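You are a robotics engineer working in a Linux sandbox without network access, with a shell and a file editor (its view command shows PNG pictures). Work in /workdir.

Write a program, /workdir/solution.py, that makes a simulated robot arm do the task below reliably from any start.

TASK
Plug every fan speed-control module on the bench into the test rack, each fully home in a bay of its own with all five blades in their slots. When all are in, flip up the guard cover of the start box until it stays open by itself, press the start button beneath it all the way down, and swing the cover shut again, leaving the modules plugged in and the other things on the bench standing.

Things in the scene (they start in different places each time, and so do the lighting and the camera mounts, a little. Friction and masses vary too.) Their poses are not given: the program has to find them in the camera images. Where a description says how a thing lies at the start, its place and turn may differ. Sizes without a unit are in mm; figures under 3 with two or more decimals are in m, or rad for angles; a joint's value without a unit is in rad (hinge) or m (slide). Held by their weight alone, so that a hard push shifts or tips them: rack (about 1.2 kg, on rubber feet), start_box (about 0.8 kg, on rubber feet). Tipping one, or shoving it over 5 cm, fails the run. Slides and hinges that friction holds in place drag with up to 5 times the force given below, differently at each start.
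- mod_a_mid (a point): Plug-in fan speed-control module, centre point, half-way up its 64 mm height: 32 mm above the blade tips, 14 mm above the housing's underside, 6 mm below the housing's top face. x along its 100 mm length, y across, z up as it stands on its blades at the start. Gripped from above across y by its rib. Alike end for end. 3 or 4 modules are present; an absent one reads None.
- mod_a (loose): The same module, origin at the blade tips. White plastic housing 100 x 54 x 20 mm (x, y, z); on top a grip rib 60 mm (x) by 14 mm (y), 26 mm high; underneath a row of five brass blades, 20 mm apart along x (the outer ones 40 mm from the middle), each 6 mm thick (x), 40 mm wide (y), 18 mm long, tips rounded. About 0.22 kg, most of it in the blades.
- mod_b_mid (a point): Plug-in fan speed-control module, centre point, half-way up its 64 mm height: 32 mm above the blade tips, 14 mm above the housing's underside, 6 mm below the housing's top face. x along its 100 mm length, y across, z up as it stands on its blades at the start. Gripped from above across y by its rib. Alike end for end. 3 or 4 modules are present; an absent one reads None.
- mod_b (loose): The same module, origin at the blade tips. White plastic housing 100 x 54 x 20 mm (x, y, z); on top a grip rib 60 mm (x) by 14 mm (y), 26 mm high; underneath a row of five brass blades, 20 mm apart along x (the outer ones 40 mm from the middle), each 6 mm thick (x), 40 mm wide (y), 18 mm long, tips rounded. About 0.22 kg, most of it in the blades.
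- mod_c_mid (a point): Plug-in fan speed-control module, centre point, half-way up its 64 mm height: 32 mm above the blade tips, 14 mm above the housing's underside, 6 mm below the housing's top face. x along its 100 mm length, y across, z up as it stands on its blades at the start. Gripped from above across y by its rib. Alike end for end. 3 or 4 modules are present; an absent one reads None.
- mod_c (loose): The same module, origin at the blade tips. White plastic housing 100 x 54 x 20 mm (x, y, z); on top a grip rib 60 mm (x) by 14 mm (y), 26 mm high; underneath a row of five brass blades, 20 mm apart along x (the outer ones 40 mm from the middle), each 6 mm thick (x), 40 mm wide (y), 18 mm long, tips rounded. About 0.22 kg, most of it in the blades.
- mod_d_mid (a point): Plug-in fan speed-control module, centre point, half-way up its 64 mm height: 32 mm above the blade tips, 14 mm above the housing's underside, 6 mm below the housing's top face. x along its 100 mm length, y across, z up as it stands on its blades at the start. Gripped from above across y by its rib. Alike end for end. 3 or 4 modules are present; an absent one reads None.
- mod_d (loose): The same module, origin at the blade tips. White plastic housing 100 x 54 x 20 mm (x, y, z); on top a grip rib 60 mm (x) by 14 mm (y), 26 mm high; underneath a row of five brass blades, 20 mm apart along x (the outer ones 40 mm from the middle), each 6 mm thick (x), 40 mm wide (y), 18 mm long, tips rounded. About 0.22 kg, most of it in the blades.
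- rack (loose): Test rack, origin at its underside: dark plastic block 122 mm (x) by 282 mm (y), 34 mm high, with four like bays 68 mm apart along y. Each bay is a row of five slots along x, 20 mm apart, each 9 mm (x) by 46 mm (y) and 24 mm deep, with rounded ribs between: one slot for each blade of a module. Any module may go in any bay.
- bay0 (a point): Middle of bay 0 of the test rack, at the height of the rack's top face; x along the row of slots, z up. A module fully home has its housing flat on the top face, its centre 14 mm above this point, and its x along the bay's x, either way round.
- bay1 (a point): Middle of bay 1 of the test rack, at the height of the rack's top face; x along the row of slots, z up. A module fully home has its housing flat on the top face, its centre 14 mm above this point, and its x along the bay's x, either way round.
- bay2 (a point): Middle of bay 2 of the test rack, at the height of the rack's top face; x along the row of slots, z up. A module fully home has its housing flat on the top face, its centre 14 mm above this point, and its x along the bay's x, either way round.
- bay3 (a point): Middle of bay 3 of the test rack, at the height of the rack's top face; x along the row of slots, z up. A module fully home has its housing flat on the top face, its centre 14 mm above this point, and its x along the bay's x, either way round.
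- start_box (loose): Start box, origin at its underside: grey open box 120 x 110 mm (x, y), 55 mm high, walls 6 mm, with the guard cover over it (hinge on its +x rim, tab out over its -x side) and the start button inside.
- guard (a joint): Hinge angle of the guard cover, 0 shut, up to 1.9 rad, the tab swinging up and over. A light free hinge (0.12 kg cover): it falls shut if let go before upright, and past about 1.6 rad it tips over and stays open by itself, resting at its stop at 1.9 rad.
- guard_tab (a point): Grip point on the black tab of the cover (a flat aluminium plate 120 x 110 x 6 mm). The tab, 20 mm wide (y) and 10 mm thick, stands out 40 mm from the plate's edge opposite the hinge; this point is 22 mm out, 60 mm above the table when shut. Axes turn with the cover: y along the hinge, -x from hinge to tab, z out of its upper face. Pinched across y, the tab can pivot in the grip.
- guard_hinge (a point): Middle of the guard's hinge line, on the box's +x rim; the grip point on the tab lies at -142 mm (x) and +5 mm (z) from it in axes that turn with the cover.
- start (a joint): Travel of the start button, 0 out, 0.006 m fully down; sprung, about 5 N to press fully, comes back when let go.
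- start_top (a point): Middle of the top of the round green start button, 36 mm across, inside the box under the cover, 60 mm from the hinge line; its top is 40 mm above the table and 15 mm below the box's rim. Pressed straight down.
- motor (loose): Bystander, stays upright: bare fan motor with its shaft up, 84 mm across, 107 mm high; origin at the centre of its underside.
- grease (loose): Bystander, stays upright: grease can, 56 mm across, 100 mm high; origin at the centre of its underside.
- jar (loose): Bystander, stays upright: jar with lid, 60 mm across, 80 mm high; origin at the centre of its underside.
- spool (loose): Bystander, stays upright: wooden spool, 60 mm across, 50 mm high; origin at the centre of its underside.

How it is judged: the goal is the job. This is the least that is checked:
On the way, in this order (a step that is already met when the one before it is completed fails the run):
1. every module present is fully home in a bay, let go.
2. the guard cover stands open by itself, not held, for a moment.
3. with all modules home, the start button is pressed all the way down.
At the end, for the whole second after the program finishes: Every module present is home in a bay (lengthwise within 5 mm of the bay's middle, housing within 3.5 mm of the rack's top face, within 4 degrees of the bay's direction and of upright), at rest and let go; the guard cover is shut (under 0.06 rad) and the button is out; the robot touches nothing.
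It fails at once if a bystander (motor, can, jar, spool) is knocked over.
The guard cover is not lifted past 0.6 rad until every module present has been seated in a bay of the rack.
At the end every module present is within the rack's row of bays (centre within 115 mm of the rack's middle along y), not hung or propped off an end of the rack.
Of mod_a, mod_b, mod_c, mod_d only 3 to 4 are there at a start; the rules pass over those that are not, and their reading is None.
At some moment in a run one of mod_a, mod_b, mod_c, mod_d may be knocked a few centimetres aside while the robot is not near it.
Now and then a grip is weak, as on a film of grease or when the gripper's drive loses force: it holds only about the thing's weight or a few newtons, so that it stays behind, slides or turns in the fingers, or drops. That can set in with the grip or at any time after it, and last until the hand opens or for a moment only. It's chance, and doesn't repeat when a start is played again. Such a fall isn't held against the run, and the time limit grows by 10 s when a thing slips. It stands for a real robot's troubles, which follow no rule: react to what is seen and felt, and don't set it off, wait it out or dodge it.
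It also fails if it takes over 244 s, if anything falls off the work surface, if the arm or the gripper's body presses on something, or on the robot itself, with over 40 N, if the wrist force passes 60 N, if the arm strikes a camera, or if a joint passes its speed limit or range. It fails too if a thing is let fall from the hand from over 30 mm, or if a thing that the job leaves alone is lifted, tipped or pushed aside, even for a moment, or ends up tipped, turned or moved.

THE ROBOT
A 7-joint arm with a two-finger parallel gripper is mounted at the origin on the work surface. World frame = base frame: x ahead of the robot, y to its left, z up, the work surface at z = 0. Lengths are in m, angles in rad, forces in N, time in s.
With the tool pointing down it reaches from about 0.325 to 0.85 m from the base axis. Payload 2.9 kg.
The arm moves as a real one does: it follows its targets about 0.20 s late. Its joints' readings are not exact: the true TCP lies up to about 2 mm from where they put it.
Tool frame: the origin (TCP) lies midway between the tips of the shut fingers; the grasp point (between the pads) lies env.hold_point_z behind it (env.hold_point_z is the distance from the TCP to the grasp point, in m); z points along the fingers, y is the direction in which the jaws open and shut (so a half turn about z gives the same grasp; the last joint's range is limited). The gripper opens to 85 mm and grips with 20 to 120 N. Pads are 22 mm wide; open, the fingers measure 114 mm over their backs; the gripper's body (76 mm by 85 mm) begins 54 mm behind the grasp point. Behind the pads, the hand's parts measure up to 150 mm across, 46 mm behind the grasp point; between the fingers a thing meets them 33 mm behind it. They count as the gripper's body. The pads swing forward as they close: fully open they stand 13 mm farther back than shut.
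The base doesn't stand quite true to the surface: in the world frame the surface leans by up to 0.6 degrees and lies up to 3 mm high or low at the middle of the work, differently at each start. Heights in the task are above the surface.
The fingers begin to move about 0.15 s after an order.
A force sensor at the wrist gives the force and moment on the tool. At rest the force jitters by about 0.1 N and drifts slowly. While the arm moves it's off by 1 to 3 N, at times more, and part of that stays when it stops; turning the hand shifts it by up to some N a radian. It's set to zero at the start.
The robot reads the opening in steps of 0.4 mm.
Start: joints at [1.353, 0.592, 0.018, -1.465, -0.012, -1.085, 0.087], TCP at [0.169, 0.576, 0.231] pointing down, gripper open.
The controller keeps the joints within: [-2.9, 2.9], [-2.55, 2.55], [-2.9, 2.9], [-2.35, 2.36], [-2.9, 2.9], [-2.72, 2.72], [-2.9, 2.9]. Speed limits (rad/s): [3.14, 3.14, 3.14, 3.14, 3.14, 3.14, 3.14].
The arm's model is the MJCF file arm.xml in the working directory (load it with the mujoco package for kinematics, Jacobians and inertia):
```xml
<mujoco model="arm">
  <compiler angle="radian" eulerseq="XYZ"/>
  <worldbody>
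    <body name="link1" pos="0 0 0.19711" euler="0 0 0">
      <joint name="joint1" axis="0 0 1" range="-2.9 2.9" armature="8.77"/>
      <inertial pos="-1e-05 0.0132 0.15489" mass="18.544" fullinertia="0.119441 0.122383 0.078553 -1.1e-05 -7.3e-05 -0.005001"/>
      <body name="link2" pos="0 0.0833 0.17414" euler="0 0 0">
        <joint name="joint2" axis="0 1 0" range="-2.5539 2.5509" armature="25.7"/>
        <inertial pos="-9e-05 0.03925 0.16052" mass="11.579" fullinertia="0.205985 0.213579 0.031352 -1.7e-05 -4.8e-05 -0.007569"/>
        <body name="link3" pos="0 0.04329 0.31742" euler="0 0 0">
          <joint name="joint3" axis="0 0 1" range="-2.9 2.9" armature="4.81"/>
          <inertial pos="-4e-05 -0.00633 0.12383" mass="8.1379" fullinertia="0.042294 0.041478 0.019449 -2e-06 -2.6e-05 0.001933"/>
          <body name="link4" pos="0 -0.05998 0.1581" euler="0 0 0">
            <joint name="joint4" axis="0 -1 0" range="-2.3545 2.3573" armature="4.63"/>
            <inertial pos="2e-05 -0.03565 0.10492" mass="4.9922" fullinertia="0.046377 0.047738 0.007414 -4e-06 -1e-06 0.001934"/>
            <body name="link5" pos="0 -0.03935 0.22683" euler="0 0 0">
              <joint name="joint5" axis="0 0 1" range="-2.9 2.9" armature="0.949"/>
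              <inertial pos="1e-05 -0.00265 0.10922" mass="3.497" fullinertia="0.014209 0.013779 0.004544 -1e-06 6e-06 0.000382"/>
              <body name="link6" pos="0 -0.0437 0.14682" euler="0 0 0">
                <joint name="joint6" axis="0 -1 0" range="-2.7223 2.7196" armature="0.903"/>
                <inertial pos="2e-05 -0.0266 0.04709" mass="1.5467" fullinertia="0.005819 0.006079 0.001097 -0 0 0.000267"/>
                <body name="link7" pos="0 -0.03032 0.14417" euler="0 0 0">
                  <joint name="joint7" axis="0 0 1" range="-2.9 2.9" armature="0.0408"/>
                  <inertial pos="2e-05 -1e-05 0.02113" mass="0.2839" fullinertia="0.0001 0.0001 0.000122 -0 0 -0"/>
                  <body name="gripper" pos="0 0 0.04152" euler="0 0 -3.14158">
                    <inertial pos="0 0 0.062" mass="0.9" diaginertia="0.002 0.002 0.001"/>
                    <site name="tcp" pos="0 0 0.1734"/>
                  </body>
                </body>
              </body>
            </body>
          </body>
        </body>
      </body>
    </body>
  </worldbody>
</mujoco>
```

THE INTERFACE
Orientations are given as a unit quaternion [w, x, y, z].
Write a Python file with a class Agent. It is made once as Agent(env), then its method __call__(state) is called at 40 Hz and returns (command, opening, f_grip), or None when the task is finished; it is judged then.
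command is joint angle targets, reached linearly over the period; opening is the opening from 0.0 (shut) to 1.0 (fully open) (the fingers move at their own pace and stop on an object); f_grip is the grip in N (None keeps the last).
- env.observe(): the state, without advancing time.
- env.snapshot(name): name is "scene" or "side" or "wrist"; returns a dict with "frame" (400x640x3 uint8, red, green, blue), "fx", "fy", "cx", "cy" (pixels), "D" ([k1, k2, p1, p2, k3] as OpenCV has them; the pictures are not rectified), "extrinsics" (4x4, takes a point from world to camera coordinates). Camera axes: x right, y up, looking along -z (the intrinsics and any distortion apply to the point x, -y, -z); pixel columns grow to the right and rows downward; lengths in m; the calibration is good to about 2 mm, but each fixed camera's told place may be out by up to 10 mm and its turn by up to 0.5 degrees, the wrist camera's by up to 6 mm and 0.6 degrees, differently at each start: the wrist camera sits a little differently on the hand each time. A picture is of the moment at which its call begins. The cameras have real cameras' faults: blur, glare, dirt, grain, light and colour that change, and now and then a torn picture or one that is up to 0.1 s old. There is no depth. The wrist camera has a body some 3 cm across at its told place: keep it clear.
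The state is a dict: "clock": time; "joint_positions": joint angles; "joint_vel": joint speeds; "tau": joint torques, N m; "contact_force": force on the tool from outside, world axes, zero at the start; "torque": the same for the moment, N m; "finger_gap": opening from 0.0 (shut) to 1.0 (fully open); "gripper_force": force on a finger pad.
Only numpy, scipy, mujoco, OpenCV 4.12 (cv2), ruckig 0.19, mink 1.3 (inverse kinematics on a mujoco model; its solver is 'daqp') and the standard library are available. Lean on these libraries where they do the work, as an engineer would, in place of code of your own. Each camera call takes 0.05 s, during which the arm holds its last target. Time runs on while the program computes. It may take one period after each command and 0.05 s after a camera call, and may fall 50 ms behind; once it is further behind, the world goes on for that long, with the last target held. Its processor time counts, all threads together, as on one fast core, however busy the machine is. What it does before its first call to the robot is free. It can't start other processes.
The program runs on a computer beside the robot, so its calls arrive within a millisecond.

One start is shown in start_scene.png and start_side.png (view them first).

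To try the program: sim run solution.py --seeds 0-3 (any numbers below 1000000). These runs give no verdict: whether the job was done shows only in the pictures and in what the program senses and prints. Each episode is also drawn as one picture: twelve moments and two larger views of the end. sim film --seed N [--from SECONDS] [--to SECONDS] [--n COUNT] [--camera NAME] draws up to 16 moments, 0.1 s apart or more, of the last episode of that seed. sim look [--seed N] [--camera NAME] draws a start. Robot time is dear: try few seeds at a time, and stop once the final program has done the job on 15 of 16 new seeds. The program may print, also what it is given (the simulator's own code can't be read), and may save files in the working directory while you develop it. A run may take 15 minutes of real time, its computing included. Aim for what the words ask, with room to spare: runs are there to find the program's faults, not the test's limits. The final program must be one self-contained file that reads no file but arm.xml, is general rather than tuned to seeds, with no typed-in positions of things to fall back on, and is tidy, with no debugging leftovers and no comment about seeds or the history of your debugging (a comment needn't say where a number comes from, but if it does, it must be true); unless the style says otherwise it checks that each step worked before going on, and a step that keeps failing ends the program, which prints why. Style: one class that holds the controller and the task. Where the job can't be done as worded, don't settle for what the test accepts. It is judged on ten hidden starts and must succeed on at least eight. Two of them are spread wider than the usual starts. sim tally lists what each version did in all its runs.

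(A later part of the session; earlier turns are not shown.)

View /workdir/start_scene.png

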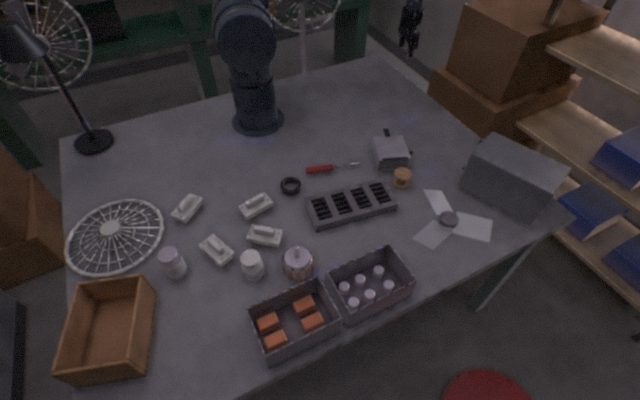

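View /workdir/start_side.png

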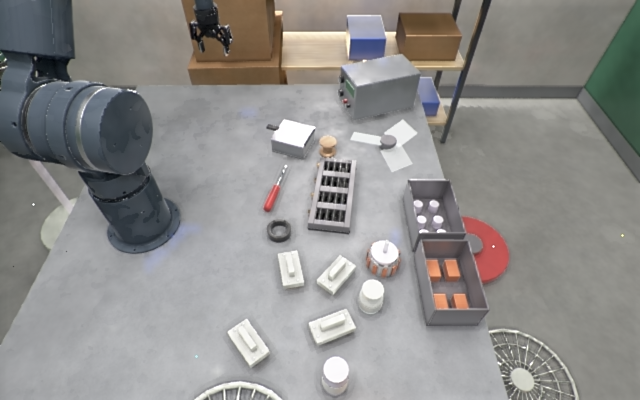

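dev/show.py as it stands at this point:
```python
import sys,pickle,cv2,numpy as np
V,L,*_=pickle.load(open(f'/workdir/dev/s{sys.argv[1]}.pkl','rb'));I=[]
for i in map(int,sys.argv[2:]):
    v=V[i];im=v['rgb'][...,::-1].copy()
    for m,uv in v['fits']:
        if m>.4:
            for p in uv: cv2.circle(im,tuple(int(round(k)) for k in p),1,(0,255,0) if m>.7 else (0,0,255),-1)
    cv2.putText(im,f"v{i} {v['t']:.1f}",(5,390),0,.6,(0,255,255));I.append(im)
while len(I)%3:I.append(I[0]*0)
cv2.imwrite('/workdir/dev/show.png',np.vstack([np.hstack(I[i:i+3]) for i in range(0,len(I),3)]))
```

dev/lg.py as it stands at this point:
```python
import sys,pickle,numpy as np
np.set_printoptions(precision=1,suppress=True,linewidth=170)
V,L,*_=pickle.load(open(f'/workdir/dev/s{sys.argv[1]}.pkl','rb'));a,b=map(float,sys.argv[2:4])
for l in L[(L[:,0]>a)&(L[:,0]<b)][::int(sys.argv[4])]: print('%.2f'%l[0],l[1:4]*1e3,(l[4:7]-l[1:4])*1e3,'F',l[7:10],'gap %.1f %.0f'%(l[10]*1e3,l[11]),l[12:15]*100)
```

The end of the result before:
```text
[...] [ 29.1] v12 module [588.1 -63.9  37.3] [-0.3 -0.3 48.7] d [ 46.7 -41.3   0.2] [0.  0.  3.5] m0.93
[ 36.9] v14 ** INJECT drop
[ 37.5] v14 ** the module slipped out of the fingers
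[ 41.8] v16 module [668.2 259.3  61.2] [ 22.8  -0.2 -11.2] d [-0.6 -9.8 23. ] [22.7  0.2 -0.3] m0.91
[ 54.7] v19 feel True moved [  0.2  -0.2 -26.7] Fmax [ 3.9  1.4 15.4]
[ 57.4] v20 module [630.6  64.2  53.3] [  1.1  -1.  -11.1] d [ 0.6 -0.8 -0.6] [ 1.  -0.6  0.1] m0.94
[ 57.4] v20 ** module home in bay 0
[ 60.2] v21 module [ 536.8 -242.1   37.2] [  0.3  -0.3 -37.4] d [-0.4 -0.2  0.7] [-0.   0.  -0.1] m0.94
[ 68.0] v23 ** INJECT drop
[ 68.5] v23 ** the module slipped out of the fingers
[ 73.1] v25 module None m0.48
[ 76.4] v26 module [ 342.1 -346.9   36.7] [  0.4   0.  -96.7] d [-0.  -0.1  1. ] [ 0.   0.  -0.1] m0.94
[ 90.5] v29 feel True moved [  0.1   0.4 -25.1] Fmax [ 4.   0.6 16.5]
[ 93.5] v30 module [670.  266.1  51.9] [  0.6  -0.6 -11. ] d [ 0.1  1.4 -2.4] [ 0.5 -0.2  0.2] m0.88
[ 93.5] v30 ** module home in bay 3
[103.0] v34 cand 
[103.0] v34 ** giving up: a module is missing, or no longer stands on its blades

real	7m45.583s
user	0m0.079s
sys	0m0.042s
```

```bash
cd /workdir; python dev/show.py 10 24 25 36; cp dev/show.png dev/b.png; python dev/show.py 12 24 25 33 15 16 30; python -c "
import cv2,numpy as np
cv2.imwrite('dev/b.png',np.vstack([cv2.imread(f'dev/{k}.png') for k in ('b','show')]))"; python dev/lg.py 11 113 121 8; python dev/lg.py 10 81 84.2 4
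```

View /workdir/dev/b.png

```text
113.01 [607.5 343.5 179.9] [-0.2  0.3  0.1] F [-1.1  0.6  0.3] gap 47.6 0 [ 0.2 -0.3  0.3]
113.21 [607.5 343.2 179.9] [-0.2  0.6  0. ] F [-0.6 -1.9  1.3] gap 20.1 1 [-42.8 -10.3   1.8]
113.41 [607.6 343.2 179.9] [-0.3  0.6  0. ] F [-0.9 -0.5  1.2] gap 19.7 5 [-22.8  -3.5   3. ]
113.61 [607.6 343.2 179.9] [-0.3  0.6  0. ] F [-0.8 -0.8  0.9] gap 19.7 5 [-28.8  -6.    1.9]
113.81 [607.6 343.2 179.9] [-0.3  0.6  0. ] F [-0.8 -0.9  0.9] gap 19.7 5 [-28.5  -7.5   2.2]
114.01 [607.6 343.2 179.9] [-5.1  0.6  1.7] F [-0.5 -0.5  1.5] gap 19.7 6 [-24.1 -10.8   3.7]
114.21 [602.4 343.3 181.4] [-8.6  0.6  2.9] F [-0.6 -1.1 -0.4] gap 19.7 6 [-34.5 -21.2   3.3]
114.41 [593.6 344.2 183.9] [-8.6 -0.3  2. ] F [-0.4  0.1 -3.7] gap 19.7 6 [ -9.7 -12.4   1.4]
114.61 [585.4 344.3 185.9] [-9.2 -0.3  1. ] F [-0.5 -0.  -3.5] gap 19.7 6 [ -8.1 -17.8   1.9]
114.81 [576.7 344.3 187. ] [-9.5 -0.2  0.3] F [-1.1  0.4 -3.8] gap 19.7 6 [ -4.4 -22.1  -0.6]
115.01 [567.9 344.4 187.5] [-9.5 -0.2 -0.2] F [ 0.2  1.  -2.8] gap 19.7 6 [  0.1 -27.    1.2]
115.21 [559.  344.4 187.4] [-9.5 -0.2 -0.8] F [-0.   0.8 -3.1] gap 19.7 6 [  3.  -29.1   1. ]
115.41 [550.2 344.4 187. ] [-9.5 -0.2 -1.4] F [-0.4  1.  -2.3] gap 19.7 6 [  6.8 -30.1   1.2]
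115.61 [541.5 344.5 186.1] [-9.5 -0.1 -1.8] F [ 0.3  1.2 -1.7] gap 19.7 6 [  8.7 -30.1   0.4]
115.81 [532.4 344.6 184.5] [-8.9 -0.2 -2. ] F [-0.2  0.4 -1.6] gap 19.7 6 [ -2.3 -27.3   0.9]
116.01 [523.8 344.6 182.5] [-8.8 -0.2 -2.5] F [ 0.4  0.3 -2.7] gap 19.7 6 [ -1.3 -37.9   1.7]
116.21 [515.4 344.7 180.1] [-8.6 -0.2 -3.2] F [ 0.5  0.8 -2.6] gap 19.7 6 [ -3.1 -41.6   1.8]
116.41 [507.2 344.7 177. ] [-8.3 -0.2 -3.7] F [ 0.6 -0.2 -3. ] gap 19.7 6 [ -5.1 -44.6   1.9]
116.61 [499.3 344.8 173.6] [-8.1 -0.2 -4.3] F [ 1.2  0.4 -2.2] gap 19.7 6 [ -8.3 -46.8   0.9]
116.81 [491.5 344.9 169.5] [-7.8 -0.1 -4.7] F [ 1.1  0.4 -2. ] gap 19.7 6 [-11.2 -42.2   3. ]
117.01 [484.  344.9 165.1] [-7.5 -0.1 -5.1] F [ 0.3  0.  -1.5] gap 19.7 6 [-14.6 -42.    2.9]
117.21 [476.8 344.9 160.3] [-7.2 -0.1 -5.5] F [ 1.2 -0.2 -1.8] gap 19.7 6 [-18.8 -48.7   3.3]
117.41 [469.9 345.1 155. ] [-6.7 -0.2 -5.9] F [ 1.3  0.1 -1.6] gap 19.7 6 [-20.8 -51.2   2.7]
117.61 [463.6 345.1 149.6] [-6.6 -0.2 -6.3] F [ 0.2  0.4 -0.9] gap 19.7 6 [ -6.9 -37.9   0.8]
117.81 [457.6 345.1 143.9] [-6.6 -0.1 -6.8] F [ 1.2  0.9 -1.7] gap 19.7 6 [ -2.9 -57.5   3. ]
118.01 [452.  345.2 138.4] [-6.3 -0.2 -8. ] F [ 1.   0.7 -1.1] gap 19.7 6 [ -7.1 -61.8   2.4]
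118.21 [447.  345.5 133.5] [ -6.4  -0.5 -10. ] F [ 1.3 -0.1 -0.8] gap 19.7 6 [-16.5 -55.2   0.8]
118.41 [441.9 346.3 127.9] [ -5.9  -1.3 -11.5] F [-0.1 -1.4  0.1] gap 19.7 6 [-42.3 -29.5  -0.3]
118.61 [435.6 346.2 117.5] [-4.  -1.1 -8.5] F [-3.7  1.2  2. ] gap 19.7 6 [13.7 38.4 -0.2]
118.81 [431.4 346.3 109.4] [-3.8 -1.1 -8. ] F [-2.9  2.3  1.9] gap 19.7 7 [28.5 34.1 -0.6]
119.01 [428.  346.2 101.9] [-3.8 -1.1 -8.3] F [-1.3  2.8  0.7] gap 19.7 7 [36.9 -2.2 -0.5]
119.21 [424.8 346.1  94.1] [-3.6 -0.9 -8.5] F [1.1 2.5 0. ] gap 19.7 7 [ 34.3 -42.2  -0.2]
119.41 [421.7 345.8  86.1] [-2.8 -0.6 -8.6] F [ 1.7  1.9 -0.5] gap 19.7 7 [ 22.8 -63.6   0.1]
119.61 [419.1 345.8  77.8] [-2.2 -0.5 -8.7] F [ 1.7  1.1 -0.1] gap 19.7 7 [ 15.7 -73.    1. ]
119.81 [417.1 345.7  69.6] [-1.6 -0.4 -8.8] F [2.4 1.3 0. ] gap 19.7 7 [  8.5 -78.4   1.3]
120.01 [415.5 345.7  61.1] [-1.  -0.4 -8.8] F [1.9 0.2 0.3] gap 19.7 7 [  2.  -81.    0.7]
120.21 [414.7 345.7  54.1] [-0.5 -0.5 -5.9] F [-1.7 -1.4 20.3] gap 19.7 9 [-38.1  10.2   0.2]
120.41 [414.1 345.7  49.7] [ 0.1 -0.4 -1.6] F [-2.1 -0.2 21.6] gap 19.7 10 [-30.   22.1   0.7]
120.61 [414.2 345.7  49. ] [-0.  -0.5 -0.8] F [-0.1 -1.1 15.6] gap 19.7 7 [-40.2 -19.7   2.9]
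120.81 [412.6 345.1  47.4] [1.5 0.1 0.7] F [-1.2  0.8  0.7] gap 36.9 0 [-1.3 -1.7  1.7]
81.03 [ 574.8 -401.6   38.4] [-0.2  0.3 -0.5] F [1.6 0.2 0.4] gap 12.7 69 [-7.4 -5.   1.6]
81.12 [ 574.7 -401.5   38.4] [-0.1  0.3 -0.5] F [1.1 0.7 1. ] gap 12.7 69 [-2.4 -3.3  2.3]
81.22 [ 574.6 -401.5   38.2] [ 0.   0.3 -0.3] F [1.1 0.9 1.3] gap 13.8 16 [3.8 0.1 2.2]
81.33 [ 574.6 -401.5   38.2] [ 0.   0.2 -0.3] F [ 1.1  0.8 -0.2] gap 13.8 12 [-1.1  2.4  1.4]
81.58 [ 574.6 -401.6   38.3] [ 0.   0.3 -0.2] F [ 1.   0.7 -0.5] gap 13.8 12 [-3.2 -0.   3.4]
81.67 [ 574.6 -401.5   38.2] [0.1 0.3 2.7] F [ 1.   0.7 -0.5] gap 13.8 12 [-3.4  0.5  2. ]
81.78 [ 574.6 -401.6   38.3] [0.  0.3 7.6] F [ 1.1  0.7 -0.6] gap 13.8 12 [-3.1  0.5  2.6]
81.88 [ 574.6 -401.5   38.2] [ 0.   0.3 11.3] F [ 1.1  0.7 -0.5] gap 13.8 12 [-2.6  0.3  1.5]
81.97 [ 574.5 -401.5   38.3] [ 0.1  0.2 11.6] F [ 2.3 -0.2 -1.5] gap 13.8 12 [-16.4 -11.4   1.4]
82.08 [ 572.5 -400.3   40.9] [ 2.1 -1.   9.1] F [ 0.6  0.9 -0.9] gap 13.8 11 [-2.2  3.  -0.4]
82.17 [ 573.2 -400.8   45.4] [ 1.4 -0.5  4.6] F [ 1.   0.2 -2.1] gap 12.3 75 [-2.9 -4.6  1. ]
82.28 [ 573.5 -401.    47.8] [ 1.1 -0.3  2.2] F [ 0.8  0.5 -2.2] gap 12.3 74 [-2.6  0.3  1.2]
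82.38 [ 573.5 -401.    48.6] [ 1.2 -0.3  1.3] F [ 1.   0.7 -2.1] gap 12.3 74 [-1.1 -0.5  0.1]
82.47 [ 573.3 -400.8   49. ] [ 1.4 -0.5  1. ] F [ 0.8  0.7 -2.2] gap 12.3 74 [-3.5 -0.3  1.1]
82.72 [ 573.2 -400.8   49.1] [ 1.4 -0.5 -0.4] F [ 0.8  0.7 -2.2] gap 12.3 74 [-2.9  1.2  0.7]
82.83 [ 573.2 -400.8   49.1] [ 1.4 -0.5 -1.6] F [ 0.8  0.7 -2.1] gap 12.3 74 [-3.7  0.7  0.2]
82.92 [ 573.2 -400.8   49.1] [ 1.4 -0.5 -2.8] F [ 0.9  0.7 -2.2] gap 12.3 74 [-3.1  1.3  0.6]
83.03 [ 573.2 -400.8   49.1] [ 1.4 -0.4 -4. ] F [ 0.8  0.8 -2.1] gap 12.3 74 [-2.8  0.8  2.2]
83.12 [ 573.2 -400.8   49.1] [ 1.4 -0.5 -5.2] F [ 0.9  0.7 -2.2] gap 12.3 74 [-1.5  2.   1.4]
83.22 [ 573.2 -400.8   49.1] [ 1.4 -0.5 -6.4] F [ 0.8  0.7 -2.2] gap 12.3 74 [-4.7  1.9  0.9]
83.33 [ 573.7 -401.1   49.1] [ 1.  -0.2 -7.5] F [ 0.3  1.3 -2.3] gap 12.3 74 [0.5 5.4 1. ]
83.42 [ 575.3 -402.    47.2] [-0.7  0.8 -6.9] F [ 1.3  0.9 -2. ] gap 12.3 74 [-4.5 -3.2 -0.4]
83.53 [ 575.4 -402.2   44.9] [-0.7  0.9 -2.8] F [ 1.7 -0.4  6.6] gap 12.3 75 [ 2.2 13.4 -0.8]
83.62 [ 575.4 -402.4   44.8] [-0.8  1.1 -2.7] F [-1.3  3.8 19.4] gap 12.3 77 [75.2 61.5  0.2]
83.72 [ 575.5 -402.5   44.9] [-0.9  1.2 -2.7] F [-1.4  4.  18.7] gap 12.3 77 [83.7 61.4 -2.4]
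83.83 [ 575.5 -402.5   44.8] [-0.9  1.2 -2.7] F [-1.4  3.9 18.5] gap 12.3 77 [77.3 62.4 -0.6]
83.92 [ 575.7 -402.5   44.5] [-1.   1.2 -2.4] F [ 1.1 -0.7  1.1] gap 14.5 0 [-9.5 -0.9  0.7]
84.03 [ 574.8 -401.4   42.7] [-0.2  0.2 -0.6] F [ 0.5  0.7 -0.9] gap 29.0 0 [1.6 4.5 0. ]
84.12 [ 576.  -401.5   43.8] [-1.4  0.2 -1.7] F [1.4 0.6 0.4] gap 39.8 0 [-1.7 -1.4  1.2]
```

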